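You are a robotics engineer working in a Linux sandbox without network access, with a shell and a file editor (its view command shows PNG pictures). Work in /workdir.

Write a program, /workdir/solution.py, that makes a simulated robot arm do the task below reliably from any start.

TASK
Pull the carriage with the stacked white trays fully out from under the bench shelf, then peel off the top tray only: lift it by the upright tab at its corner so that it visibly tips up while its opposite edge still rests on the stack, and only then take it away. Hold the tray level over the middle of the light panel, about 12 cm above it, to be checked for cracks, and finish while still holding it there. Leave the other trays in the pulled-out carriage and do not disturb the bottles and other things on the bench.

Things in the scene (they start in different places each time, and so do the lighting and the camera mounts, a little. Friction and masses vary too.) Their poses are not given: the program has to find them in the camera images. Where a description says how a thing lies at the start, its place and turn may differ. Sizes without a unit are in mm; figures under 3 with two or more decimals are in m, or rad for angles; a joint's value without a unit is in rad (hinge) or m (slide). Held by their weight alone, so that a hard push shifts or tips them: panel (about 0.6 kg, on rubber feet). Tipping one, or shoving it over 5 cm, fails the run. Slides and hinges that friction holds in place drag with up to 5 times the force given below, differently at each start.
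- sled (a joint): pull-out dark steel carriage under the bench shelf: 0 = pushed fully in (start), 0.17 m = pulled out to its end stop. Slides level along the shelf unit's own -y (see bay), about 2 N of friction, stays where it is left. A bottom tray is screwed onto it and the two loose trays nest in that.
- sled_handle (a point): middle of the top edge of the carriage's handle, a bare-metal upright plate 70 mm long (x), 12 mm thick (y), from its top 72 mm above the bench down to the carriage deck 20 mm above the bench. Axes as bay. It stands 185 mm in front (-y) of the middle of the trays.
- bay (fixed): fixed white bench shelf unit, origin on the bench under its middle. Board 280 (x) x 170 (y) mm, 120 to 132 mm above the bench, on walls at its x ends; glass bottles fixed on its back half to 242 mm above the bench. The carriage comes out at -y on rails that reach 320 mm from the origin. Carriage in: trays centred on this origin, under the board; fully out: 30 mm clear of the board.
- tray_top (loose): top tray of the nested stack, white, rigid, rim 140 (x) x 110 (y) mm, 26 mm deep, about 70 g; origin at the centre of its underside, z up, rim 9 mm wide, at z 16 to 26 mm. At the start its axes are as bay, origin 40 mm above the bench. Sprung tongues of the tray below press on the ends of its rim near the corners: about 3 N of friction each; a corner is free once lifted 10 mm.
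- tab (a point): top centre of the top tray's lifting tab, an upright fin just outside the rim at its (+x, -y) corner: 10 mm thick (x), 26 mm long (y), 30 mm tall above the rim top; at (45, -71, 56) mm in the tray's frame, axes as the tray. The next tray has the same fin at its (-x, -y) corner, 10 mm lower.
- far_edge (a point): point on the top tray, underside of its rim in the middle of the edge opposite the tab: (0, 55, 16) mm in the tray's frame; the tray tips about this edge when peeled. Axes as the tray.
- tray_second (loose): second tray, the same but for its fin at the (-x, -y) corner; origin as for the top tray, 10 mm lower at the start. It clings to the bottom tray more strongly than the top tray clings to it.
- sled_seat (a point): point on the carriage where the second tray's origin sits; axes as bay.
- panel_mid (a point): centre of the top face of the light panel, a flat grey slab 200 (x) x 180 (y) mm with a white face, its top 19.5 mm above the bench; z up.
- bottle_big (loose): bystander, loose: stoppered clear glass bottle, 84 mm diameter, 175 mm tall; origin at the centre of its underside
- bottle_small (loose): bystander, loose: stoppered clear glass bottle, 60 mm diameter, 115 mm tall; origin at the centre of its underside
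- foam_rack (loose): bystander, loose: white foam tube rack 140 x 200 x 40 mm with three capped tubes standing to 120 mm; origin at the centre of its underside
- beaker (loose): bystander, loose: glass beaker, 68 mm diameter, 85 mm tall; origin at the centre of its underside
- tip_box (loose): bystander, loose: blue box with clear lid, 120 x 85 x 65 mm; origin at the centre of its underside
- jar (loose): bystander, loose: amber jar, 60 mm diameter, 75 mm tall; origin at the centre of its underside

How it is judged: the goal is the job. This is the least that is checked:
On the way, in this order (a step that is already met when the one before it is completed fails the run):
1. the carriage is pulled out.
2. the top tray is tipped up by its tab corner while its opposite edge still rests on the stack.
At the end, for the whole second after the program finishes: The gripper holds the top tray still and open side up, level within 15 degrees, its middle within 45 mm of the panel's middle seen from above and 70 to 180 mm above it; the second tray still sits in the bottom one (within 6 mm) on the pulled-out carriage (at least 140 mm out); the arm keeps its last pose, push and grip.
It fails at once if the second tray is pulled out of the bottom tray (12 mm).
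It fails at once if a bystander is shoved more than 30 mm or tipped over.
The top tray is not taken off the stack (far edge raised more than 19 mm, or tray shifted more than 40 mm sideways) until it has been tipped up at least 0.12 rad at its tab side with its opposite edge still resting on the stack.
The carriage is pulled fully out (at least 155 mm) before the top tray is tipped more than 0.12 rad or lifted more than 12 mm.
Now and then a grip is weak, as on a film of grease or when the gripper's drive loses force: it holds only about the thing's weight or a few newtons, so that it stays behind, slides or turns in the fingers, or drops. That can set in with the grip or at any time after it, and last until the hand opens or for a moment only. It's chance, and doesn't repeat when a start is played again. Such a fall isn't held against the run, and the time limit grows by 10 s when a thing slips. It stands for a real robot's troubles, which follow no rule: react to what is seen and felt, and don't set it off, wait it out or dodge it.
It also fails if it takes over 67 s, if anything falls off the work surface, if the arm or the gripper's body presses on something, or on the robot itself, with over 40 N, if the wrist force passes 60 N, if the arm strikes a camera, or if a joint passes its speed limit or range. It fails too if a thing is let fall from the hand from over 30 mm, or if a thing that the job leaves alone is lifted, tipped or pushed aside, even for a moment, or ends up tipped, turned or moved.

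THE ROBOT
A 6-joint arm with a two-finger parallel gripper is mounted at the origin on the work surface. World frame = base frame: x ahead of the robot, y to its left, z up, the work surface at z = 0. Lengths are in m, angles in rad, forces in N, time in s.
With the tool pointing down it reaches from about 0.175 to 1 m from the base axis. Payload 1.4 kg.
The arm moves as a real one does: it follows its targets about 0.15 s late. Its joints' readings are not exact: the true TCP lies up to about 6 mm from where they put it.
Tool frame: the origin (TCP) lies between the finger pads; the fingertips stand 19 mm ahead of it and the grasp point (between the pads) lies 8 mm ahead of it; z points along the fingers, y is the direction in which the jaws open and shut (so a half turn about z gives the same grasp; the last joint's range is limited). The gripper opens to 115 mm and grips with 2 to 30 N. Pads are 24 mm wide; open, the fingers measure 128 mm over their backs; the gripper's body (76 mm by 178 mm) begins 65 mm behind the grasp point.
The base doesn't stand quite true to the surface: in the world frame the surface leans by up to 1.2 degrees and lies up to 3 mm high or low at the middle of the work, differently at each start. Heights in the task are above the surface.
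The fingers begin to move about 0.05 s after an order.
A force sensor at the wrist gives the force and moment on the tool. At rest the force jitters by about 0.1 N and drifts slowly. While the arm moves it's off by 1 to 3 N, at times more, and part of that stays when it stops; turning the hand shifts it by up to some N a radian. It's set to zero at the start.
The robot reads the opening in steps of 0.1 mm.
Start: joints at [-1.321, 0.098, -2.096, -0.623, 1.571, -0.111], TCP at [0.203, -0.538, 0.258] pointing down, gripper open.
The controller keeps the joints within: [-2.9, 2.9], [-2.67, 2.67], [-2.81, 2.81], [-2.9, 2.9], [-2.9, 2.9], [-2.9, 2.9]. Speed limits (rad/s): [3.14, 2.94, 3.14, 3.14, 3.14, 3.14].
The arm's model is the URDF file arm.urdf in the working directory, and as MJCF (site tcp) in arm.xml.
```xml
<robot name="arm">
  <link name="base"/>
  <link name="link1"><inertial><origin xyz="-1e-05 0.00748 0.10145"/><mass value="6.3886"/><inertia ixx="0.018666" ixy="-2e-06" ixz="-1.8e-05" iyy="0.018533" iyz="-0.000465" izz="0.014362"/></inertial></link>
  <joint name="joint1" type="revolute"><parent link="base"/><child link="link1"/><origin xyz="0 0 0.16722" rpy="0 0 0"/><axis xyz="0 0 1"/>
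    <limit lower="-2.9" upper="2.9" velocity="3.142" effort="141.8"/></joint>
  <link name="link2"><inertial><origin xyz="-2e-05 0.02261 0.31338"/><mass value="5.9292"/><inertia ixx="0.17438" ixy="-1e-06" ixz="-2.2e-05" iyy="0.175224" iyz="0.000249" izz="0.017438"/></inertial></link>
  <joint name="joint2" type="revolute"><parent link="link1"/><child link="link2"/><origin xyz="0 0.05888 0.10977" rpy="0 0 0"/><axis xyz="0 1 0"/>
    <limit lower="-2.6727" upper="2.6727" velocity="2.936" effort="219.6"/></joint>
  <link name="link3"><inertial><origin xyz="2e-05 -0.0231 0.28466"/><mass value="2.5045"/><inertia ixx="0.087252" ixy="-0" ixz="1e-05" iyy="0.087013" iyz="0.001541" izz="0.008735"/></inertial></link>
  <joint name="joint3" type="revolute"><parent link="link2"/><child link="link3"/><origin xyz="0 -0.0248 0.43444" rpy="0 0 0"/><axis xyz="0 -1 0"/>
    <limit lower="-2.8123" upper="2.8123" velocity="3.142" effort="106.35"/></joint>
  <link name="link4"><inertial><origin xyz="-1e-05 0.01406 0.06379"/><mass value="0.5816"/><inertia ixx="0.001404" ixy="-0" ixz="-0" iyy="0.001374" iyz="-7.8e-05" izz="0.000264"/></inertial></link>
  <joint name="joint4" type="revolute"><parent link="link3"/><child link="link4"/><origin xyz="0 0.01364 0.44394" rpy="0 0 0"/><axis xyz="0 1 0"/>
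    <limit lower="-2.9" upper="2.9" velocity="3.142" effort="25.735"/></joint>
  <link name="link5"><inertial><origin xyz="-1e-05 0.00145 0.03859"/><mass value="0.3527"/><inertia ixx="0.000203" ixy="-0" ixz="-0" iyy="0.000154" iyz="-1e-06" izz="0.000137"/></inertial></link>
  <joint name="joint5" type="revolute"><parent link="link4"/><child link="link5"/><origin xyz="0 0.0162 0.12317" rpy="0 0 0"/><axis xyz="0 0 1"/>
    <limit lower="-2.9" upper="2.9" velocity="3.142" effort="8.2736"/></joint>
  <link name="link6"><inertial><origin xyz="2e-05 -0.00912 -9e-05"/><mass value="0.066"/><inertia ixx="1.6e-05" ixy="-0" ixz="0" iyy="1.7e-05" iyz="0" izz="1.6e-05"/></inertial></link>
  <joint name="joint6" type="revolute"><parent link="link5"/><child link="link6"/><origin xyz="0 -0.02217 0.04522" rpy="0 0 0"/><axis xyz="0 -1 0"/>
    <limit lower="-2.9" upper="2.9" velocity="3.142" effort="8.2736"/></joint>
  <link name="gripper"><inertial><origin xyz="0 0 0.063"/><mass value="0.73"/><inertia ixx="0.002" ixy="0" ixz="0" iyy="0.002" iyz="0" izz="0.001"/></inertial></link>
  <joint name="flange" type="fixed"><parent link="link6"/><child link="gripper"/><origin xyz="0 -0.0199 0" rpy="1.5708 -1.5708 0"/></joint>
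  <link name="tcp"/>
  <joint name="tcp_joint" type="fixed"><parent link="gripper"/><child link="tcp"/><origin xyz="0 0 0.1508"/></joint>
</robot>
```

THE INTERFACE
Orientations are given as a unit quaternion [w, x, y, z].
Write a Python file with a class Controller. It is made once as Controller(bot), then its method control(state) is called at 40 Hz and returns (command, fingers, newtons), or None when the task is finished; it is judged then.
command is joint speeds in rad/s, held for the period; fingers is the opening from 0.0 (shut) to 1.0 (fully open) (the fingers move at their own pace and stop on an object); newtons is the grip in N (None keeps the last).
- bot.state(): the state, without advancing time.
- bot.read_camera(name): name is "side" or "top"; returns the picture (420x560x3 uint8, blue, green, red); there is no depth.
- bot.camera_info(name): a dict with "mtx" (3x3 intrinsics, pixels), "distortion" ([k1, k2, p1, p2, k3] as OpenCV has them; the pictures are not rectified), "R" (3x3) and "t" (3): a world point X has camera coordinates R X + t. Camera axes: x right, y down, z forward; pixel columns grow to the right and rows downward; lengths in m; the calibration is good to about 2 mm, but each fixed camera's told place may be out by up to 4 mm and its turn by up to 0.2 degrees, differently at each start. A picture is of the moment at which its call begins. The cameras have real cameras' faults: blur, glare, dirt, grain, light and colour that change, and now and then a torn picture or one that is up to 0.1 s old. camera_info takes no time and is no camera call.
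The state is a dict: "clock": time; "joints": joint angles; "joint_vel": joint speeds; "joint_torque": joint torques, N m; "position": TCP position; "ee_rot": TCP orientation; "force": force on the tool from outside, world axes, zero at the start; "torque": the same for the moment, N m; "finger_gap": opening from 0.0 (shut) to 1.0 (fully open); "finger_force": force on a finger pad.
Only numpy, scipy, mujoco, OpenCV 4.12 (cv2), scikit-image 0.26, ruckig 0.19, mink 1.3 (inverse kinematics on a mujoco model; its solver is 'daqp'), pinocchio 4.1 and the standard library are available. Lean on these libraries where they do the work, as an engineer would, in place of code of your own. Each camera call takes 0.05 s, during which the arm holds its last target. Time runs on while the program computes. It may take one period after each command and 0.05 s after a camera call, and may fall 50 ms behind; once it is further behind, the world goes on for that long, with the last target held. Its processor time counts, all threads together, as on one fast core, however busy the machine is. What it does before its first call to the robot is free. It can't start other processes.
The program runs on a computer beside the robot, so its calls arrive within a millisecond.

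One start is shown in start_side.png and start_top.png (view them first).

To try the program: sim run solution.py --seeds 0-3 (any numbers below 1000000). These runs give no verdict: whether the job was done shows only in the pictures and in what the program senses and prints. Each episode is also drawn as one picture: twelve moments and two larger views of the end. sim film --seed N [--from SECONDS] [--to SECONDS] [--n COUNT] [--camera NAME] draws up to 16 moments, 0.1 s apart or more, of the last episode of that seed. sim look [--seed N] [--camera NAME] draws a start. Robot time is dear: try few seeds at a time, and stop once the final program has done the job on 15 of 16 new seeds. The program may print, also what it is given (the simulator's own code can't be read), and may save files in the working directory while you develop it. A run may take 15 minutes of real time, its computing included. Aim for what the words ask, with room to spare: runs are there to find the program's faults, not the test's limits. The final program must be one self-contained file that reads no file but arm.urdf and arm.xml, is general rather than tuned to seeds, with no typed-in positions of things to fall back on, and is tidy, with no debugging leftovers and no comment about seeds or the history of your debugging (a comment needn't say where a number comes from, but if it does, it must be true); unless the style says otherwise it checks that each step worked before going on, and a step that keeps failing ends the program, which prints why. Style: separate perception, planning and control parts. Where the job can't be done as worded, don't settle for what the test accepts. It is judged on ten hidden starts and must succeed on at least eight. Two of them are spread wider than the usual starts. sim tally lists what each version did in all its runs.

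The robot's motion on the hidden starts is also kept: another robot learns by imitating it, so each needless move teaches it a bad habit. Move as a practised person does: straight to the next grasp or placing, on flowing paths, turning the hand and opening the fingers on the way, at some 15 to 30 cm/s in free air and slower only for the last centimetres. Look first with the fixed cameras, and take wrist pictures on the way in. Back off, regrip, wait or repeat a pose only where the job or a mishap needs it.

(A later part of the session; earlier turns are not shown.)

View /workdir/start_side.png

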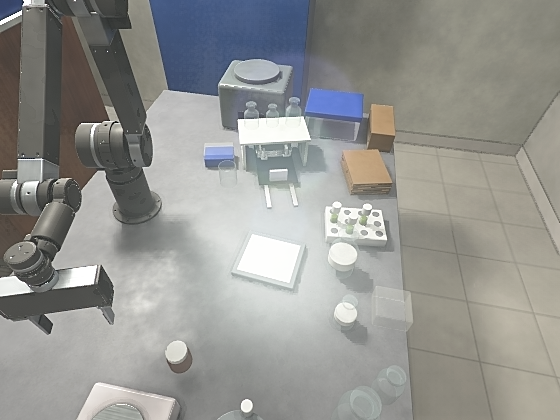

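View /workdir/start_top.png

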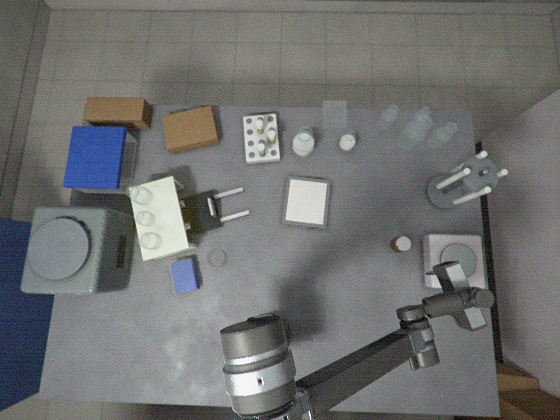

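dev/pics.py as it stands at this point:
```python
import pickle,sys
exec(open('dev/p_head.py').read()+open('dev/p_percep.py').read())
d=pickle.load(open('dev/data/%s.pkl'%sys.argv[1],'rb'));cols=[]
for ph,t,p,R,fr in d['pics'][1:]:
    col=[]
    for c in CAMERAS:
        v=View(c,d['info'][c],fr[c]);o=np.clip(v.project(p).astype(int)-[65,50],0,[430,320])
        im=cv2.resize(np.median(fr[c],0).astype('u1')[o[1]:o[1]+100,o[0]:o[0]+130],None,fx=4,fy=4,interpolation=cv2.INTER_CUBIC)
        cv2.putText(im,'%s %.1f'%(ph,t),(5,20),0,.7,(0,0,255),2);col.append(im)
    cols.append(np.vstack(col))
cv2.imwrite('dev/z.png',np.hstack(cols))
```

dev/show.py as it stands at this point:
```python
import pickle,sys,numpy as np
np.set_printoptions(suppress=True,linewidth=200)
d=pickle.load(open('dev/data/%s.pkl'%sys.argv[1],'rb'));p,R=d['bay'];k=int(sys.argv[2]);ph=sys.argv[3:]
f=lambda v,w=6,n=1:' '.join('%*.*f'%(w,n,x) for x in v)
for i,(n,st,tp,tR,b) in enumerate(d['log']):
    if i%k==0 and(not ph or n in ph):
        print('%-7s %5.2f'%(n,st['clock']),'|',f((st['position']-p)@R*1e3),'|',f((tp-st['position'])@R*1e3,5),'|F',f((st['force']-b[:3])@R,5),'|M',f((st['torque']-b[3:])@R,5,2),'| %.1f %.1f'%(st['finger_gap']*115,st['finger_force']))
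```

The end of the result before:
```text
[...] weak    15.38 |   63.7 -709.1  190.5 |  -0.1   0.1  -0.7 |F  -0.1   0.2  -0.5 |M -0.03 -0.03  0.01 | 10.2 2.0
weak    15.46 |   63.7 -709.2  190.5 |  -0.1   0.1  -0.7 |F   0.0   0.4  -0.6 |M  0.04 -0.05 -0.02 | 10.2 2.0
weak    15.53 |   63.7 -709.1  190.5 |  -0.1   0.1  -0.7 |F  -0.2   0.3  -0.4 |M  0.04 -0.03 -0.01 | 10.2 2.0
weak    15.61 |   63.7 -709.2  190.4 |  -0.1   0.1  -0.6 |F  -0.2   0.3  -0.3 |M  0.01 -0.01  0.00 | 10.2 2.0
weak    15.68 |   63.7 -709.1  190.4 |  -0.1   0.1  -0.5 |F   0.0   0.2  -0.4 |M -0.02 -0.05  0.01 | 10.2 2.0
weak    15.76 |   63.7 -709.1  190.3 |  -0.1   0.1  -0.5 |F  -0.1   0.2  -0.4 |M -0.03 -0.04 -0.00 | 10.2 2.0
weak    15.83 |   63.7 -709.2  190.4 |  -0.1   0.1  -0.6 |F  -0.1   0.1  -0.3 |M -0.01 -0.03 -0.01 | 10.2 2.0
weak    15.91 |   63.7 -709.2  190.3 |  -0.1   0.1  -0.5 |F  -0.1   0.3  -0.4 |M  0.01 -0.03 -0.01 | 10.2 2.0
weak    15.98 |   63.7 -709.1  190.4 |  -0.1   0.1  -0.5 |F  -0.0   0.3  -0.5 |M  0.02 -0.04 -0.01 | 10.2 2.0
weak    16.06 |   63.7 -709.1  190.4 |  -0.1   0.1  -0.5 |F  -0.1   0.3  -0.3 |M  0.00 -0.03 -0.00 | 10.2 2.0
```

```bash
cd /workdir; python3 dev/pics.py x01; cp dev/z.png dev/z1.png; python3 dev/pics.py x02; python3 -c "
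import cv2,numpy as np;cv2.imwrite('dev/z.png',np.vstack([cv2.imread('dev/z1.png'),cv2.imread('dev/z.png')]))"; python3 dev/show.py x02 3 close stop close2 peel lift hold weak
```

View /workdir/dev/z.png

```text
close    4.79 |    1.0 -187.7   72.7 |  -1.0  -0.3  -1.7 |F  -0.2   0.1   0.3 |M -0.01  0.00  0.02 | 45.0 0.0
close    4.87 |    1.2 -187.8   72.8 |  -1.2  -0.2  -1.8 |F   0.1  -0.0   0.3 |M  0.01  0.00  0.00 | 41.5 0.0
close    4.94 |    1.4 -187.9   72.9 |  -1.4  -0.1  -1.9 |F   0.0   0.0   0.3 |M  0.01  0.00  0.01 | 31.6 0.0
close    5.02 |    1.4 -188.1   72.9 |  -1.4   0.1  -1.9 |F  -0.2  -0.0   0.4 |M  0.01  0.01  0.01 | 20.0 0.0
close    5.09 |    1.5 -187.3   72.7 |  -1.5   1.3  -1.7 |F  -3.7   6.4   5.0 |M  1.19  0.62  0.07 | 16.1 3.1
close    5.17 |    1.5 -187.1   72.6 |  -1.5   1.9  -1.6 |F  -3.7   5.9   4.9 |M  1.12  0.63  0.07 | 15.8 3.0
close    5.24 |    1.5 -186.0   72.6 |  -1.5   0.9  -1.6 |F  -3.7   6.3   4.5 |M  1.15  0.66  0.06 | 13.8 3.0
close    5.32 |    1.6 -185.3   72.5 |  -1.6   0.3  -1.5 |F  -3.6   6.1   5.1 |M  1.15  0.61  0.06 | 12.3 3.0
close    5.39 |    1.6 -185.2   72.5 |  -1.6   0.4  -1.5 |F  -3.2   4.4   3.9 |M  0.82  0.55  0.06 | 12.0 3.0
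close    5.47 |    1.6 -185.1   72.5 |  -1.6   0.5  -1.5 |F  -3.1   3.9   3.7 |M  0.74  0.52  0.06 | 12.0 3.0
close    5.54 |    1.6 -185.2   72.5 |  -1.6   0.6  -1.5 |F  -2.2   3.8   3.2 |M  0.74  0.40  0.07 | 12.0 3.0
close    5.62 |    1.6 -185.2   72.6 |  -1.6   0.7  -1.6 |F  -1.2   3.3   1.8 |M  0.63  0.17  0.06 | 12.0 3.0
close    5.69 |    1.6 -185.1   72.6 |  -1.6   0.7  -1.6 |F  -0.8   2.2   1.5 |M  0.59  0.09  0.12 | 12.0 12.0
stop     7.79 |    3.9 -355.4   71.6 |  -2.0  -6.3  -0.7 |F  -6.8  23.6  20.4 |M  4.45  1.20  0.03 | 11.9 12.0
stop     7.87 |    3.8 -357.0   71.8 |  -0.6  -0.6  -0.4 |F   5.7   6.4  -1.0 |M  1.13 -1.06 -0.05 | 15.7 3.1
stop     7.94 |    3.4 -359.6   72.1 |   0.5   4.2  -0.4 |F  -0.2  -0.5   0.4 |M -0.03  0.02 -0.00 | 25.6 0.0
close2   9.82 |   45.8 -242.0   93.6 |  -0.8   0.6  -1.6 |F   0.0   0.0  -0.0 |M  0.00  0.00  0.00 | 45.0 0.0
close2   9.89 |   46.0 -241.9   93.8 |  -1.0   0.6  -1.8 |F   0.0  -0.1   0.1 |M  0.00 -0.01 -0.01 | 43.8 0.0
close2   9.97 |   46.1 -241.9   93.8 |  -1.1   0.6  -1.8 |F  -0.1   0.1  -0.2 |M  0.00 -0.01 -0.01 | 35.2 0.0
close2  10.04 |   46.2 -241.8   93.8 |  -1.2   0.5  -1.8 |F  -0.1  -0.1  -0.1 |M -0.00  0.00 -0.01 | 24.0 0.0
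close2  10.12 |   46.2 -241.8   93.8 |  -1.2   0.5  -1.8 |F  -0.1   0.1  -0.1 |M  0.01 -0.01 -0.01 | 12.2 0.0
close2  10.19 |   46.2 -241.8   93.8 |  -1.2   0.5  -1.8 |F  -0.1   0.1   1.5 |M -0.01  0.07  0.02 | 10.2 3.0
close2  10.27 |   46.3 -241.8   93.8 |  -1.3   0.5  -1.8 |F  -0.8   0.2   3.9 |M  0.05  0.48  0.06 | 9.9 30.0
peel    10.44 |   46.3 -241.8   93.8 |  -1.3   0.7  -1.1 |F  -1.6   0.3   6.2 |M  0.09  0.61  0.06 | 9.9 30.0
peel    10.52 |   46.3 -241.8   93.8 |  -1.3   1.6   1.8 |F  -0.9   0.3   4.8 |M  0.17  0.47  0.06 | 9.9 30.0
peel    10.59 |   46.2 -241.7   93.9 |  -1.2   2.5   4.9 |F   1.3  -0.8   0.8 |M  0.23  0.10  0.04 | 9.9 30.0
peel    10.67 |   46.0 -241.2   95.4 |  -1.0   3.2   6.6 |F   1.1  -1.5   1.2 |M  0.09  0.07  0.08 | 9.9 30.0
peel    10.74 |   45.9 -240.1   98.4 |  -0.9   3.4   6.7 |F   1.3  -2.0   1.2 |M -0.03  0.06  0.08 | 9.9 30.0
peel    10.82 |   45.8 -238.7  101.9 |  -0.8   3.3   6.4 |F   0.9  -1.0   0.7 |M -0.04  0.08  0.08 | 9.8 30.0
peel    10.89 |   45.8 -237.2  105.2 |  -0.8   3.3   6.2 |F   1.1  -1.5   0.5 |M -0.04  0.05  0.09 | 9.8 30.0
peel    10.97 |   45.8 -235.7  108.4 |  -0.8   3.3   6.1 |F   0.6  -0.7   2.1 |M  0.07  0.18  0.05 | 9.8 30.0
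peel    11.04 |   45.8 -234.2  111.5 |  -0.8   3.4   6.0 |F  -0.2  -0.9   2.1 |M  0.09  0.17  0.04 | 9.8 30.0
peel    11.12 |   45.8 -232.6  114.5 |  -0.8   3.5   5.9 |F   0.5  -0.9   1.9 |M  0.11  0.18  0.05 | 9.8 30.0
peel    11.19 |   45.8 -231.0  117.6 |  -0.8   3.7   5.8 |F   0.2  -0.2   2.3 |M  0.13  0.20  0.05 | 9.8 30.0
peel    11.27 |   45.8 -229.3  120.5 |  -0.8   3.6   5.5 |F   0.5  -0.6   2.0 |M  0.16  0.20  0.05 | 9.8 30.0
peel    11.34 |   45.8 -227.5  123.5 |  -0.8   2.3   3.3 |F   0.5   0.1   2.3 |M  0.13  0.23  0.06 | 9.8 30.0
peel    11.42 |   45.9 -225.8  125.8 |  -0.9   0.6   1.0 |F   0.4  -0.5   1.6 |M  0.06  0.23  0.05 | 9.8 30.0
peel    11.49 |   45.9 -224.9  126.9 |  -0.9  -0.3  -0.2 |F   0.2  -0.3   1.3 |M  0.13  0.20  0.05 | 9.8 30.0
peel    11.57 |   45.8 -224.8  127.2 |  -0.8  -0.4  -0.5 |F   0.1   0.7   1.1 |M  0.37  0.20  0.06 | 9.8 30.0
peel    11.64 |   45.8 -224.9  127.3 |  -0.8  -0.3  -0.5 |F   0.1   1.4   1.3 |M  0.55  0.20  0.01 | 9.8 30.0
lift    11.92 |   45.8 -225.2  127.4 |  -0.8  -0.3   1.3 |F  -0.1   2.7   1.0 |M  0.80  0.18 -0.08 | 9.8 30.0
lift    11.99 |   45.8 -225.2  127.8 |  -0.8  -0.8   5.3 |F   0.1   2.1   0.5 |M  0.74  0.16 -0.11 | 9.8 30.0
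lift    12.07 |   45.4 -225.3  129.2 |  -0.4  -1.2   8.4 |F   0.4   1.6  -1.4 |M  0.46 -0.06 -0.09 | 9.8 29.9
lift    12.14 |   45.0 -225.6  132.4 |  -0.0  -1.5   9.6 |F   0.7   0.9  -2.4 |M  0.16 -0.19 -0.02 | 9.8 30.0
lift    12.22 |   45.3 -226.2  137.4 |  -0.3  -1.4   9.1 |F   0.7   0.5   0.6 |M  0.15  0.05  0.04 | 9.8 29.9
lift    12.29 |   45.8 -227.1  142.8 |  -0.8  -1.2   8.2 |F   0.3   0.3  -0.3 |M  0.16 -0.04 -0.00 | 9.8 29.9
lift    12.37 |   46.0 -227.8  147.7 |  -1.0  -1.0   7.7 |F  -0.1   0.3  -0.7 |M  0.15 -0.05  0.00 | 9.8 29.9
lift    12.44 |   46.0 -228.4  152.1 |  -1.0  -1.0   7.8 |F   0.1   0.2  -0.3 |M  0.16 -0.02 -0.00 | 9.8 29.9
lift    12.52 |   45.9 -228.9  156.3 |  -0.9  -1.0   8.1 |F  -0.1   0.8   0.3 |M  0.15 -0.04 -0.01 | 9.8 29.9
lift    12.59 |   45.9 -229.5  160.5 |  -0.9  -0.7   6.2 |F   0.6   0.8  -0.5 |M  0.17 -0.03 -0.00 | 9.8 29.9
hold    14.92 | -193.0 -648.1  193.9 |  -1.0  -1.5  -4.1 |F  -0.1   0.0  -1.5 |M -0.06 -0.02  0.00 | 9.8 29.9
hold    14.99 | -193.4 -648.8  191.0 |  -0.6  -0.7  -1.2 |F   0.0  -0.1  -1.2 |M -0.05 -0.03  0.01 | 9.8 29.9
hold    15.07 | -193.2 -649.3  191.0 |  -0.8  -0.3  -1.2 |F   0.1  -0.0  -0.7 |M -0.05 -0.03  0.00 | 9.8 29.9
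hold    15.14 | -193.1 -649.4  191.2 |  -0.9  -0.1  -1.4 |F   0.0  -0.2  -0.7 |M -0.04 -0.04 -0.00 | 9.8 29.9
hold    15.22 | -193.1 -649.5  191.2 |  -0.9  -0.1  -1.4 |F  -0.0   0.0  -0.9 |M -0.04 -0.04  0.01 | 9.8 29.9
hold    15.29 | -193.2 -649.6  191.2 |  -0.9   0.0  -1.4 |F   0.0  -0.1  -0.9 |M -0.04 -0.04 -0.01 | 9.8 29.9
hold    15.37 | -193.3 -649.8  191.3 |  -0.8   0.2  -1.5 |F   0.0  -0.3  -0.8 |M -0.05 -0.04  0.01 | 9.8 29.9
hold    15.44 | -193.4 -650.0  191.5 |  -0.7   0.5  -1.7 |F   0.1  -0.2  -0.7 |M -0.05 -0.06 -0.00 | 9.8 29.9
hold    15.52 | -193.4 -650.2  191.6 |  -0.6   0.6  -1.8 |F   0.2  -0.1  -0.9 |M -0.05 -0.04 -0.00 | 9.8 29.9
hold    15.59 | -193.5 -650.3  191.6 |  -0.5   0.7  -1.8 |F   0.0  -0.1  -1.0 |M -0.04 -0.04  0.00 | 9.8 29.9
weak    15.67 | -193.6 -650.3  191.6 |  -0.5   0.7  -1.8 |F  -0.0  -0.1  -1.0 |M -0.04 -0.04 -0.00 | 9.8 29.9
weak    16.04 | -193.6 -650.3  191.1 |  -0.4   0.8  -1.3 |F  -0.1   0.1  -1.0 |M -0.02 -0.02 -0.01 | 10.1 2.0
weak    16.12 | -193.7 -650.3  191.0 |  -0.4   0.8  -1.2 |F  -0.1   0.2  -1.0 |M -0.00 -0.03  0.01 | 10.1 2.0
weak    16.19 | -193.7 -650.3  191.0 |  -0.4   0.7  -1.2 |F  -0.0  -0.1  -1.0 |M -0.02 -0.05  0.00 | 10.1 2.0
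weak    16.27 | -193.6 -650.3  191.0 |  -0.4   0.8  -1.2 |F  -0.1  -0.1  -1.0 |M -0.06 -0.05  0.00 | 10.1 2.0
weak    16.34 | -193.7 -650.3  191.0 |  -0.4   0.8  -1.3 |F  -0.1  -0.3  -0.9 |M -0.07 -0.04  0.01 | 10.1 2.0
weak    16.42 | -193.6 -650.4  191.0 |  -0.4   0.8  -1.3 |F  -0.0   0.0  -0.9 |M  0.01 -0.02 -0.01 | 10.1 2.0
weak    16.49 | -193.6 -650.4  191.0 |  -0.4   0.8  -1.3 |F  -0.1   0.3  -0.7 |M  0.04 -0.04 -0.02 | 10.1 2.0
weak    16.57 | -193.7 -650.3  191.0 |  -0.4   0.8  -1.2 |F  -0.2   0.0  -1.0 |M -0.02 -0.03 -0.00 | 10.1 2.0
weak    16.64 | -193.6 -650.4  191.0 |  -0.4   0.8  -1.3 |F   0.0  -0.1  -0.9 |M -0.02 -0.03 -0.01 | 10.1 2.0
weak    16.72 | -193.6 -650.4  191.0 |  -0.4   0.8  -1.2 |F  -0.0   0.2  -0.9 |M  0.01 -0.05 -0.01 | 10.1 2.0
weak    16.79 | -193.6 -650.3  191.0 |  -0.4   0.8  -1.2 |F  -0.1   0.2  -0.9 |M  0.01 -0.04 -0.02 | 10.1 2.0
weak    16.87 | -193.6 -650.4  191.0 |  -0.4   0.8  -1.3 |F  -0.1  -0.1  -0.9 |M -0.00 -0.03 -0.00 | 10.1 2.0
weak    16.94 | -193.6 -650.4  191.1 |  -0.4   0.8  -1.3 |F  -0.1   0.1  -0.8 |M  0.02 -0.04 -0.01 | 10.1 2.0
weak    17.02 | -193.6 -650.3  191.1 |  -0.4   0.8  -1.3 |F  -0.1   0.1  -0.9 |M  0.01 -0.04 -0.01 | 10.1 2.0
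weak    17.09 | -193.6 -650.3  191.0 |  -0.4   0.8  -1.3 |F  -0.2  -0.0  -1.0 |M  0.01 -0.04 -0.00 | 10.1 2.0
```

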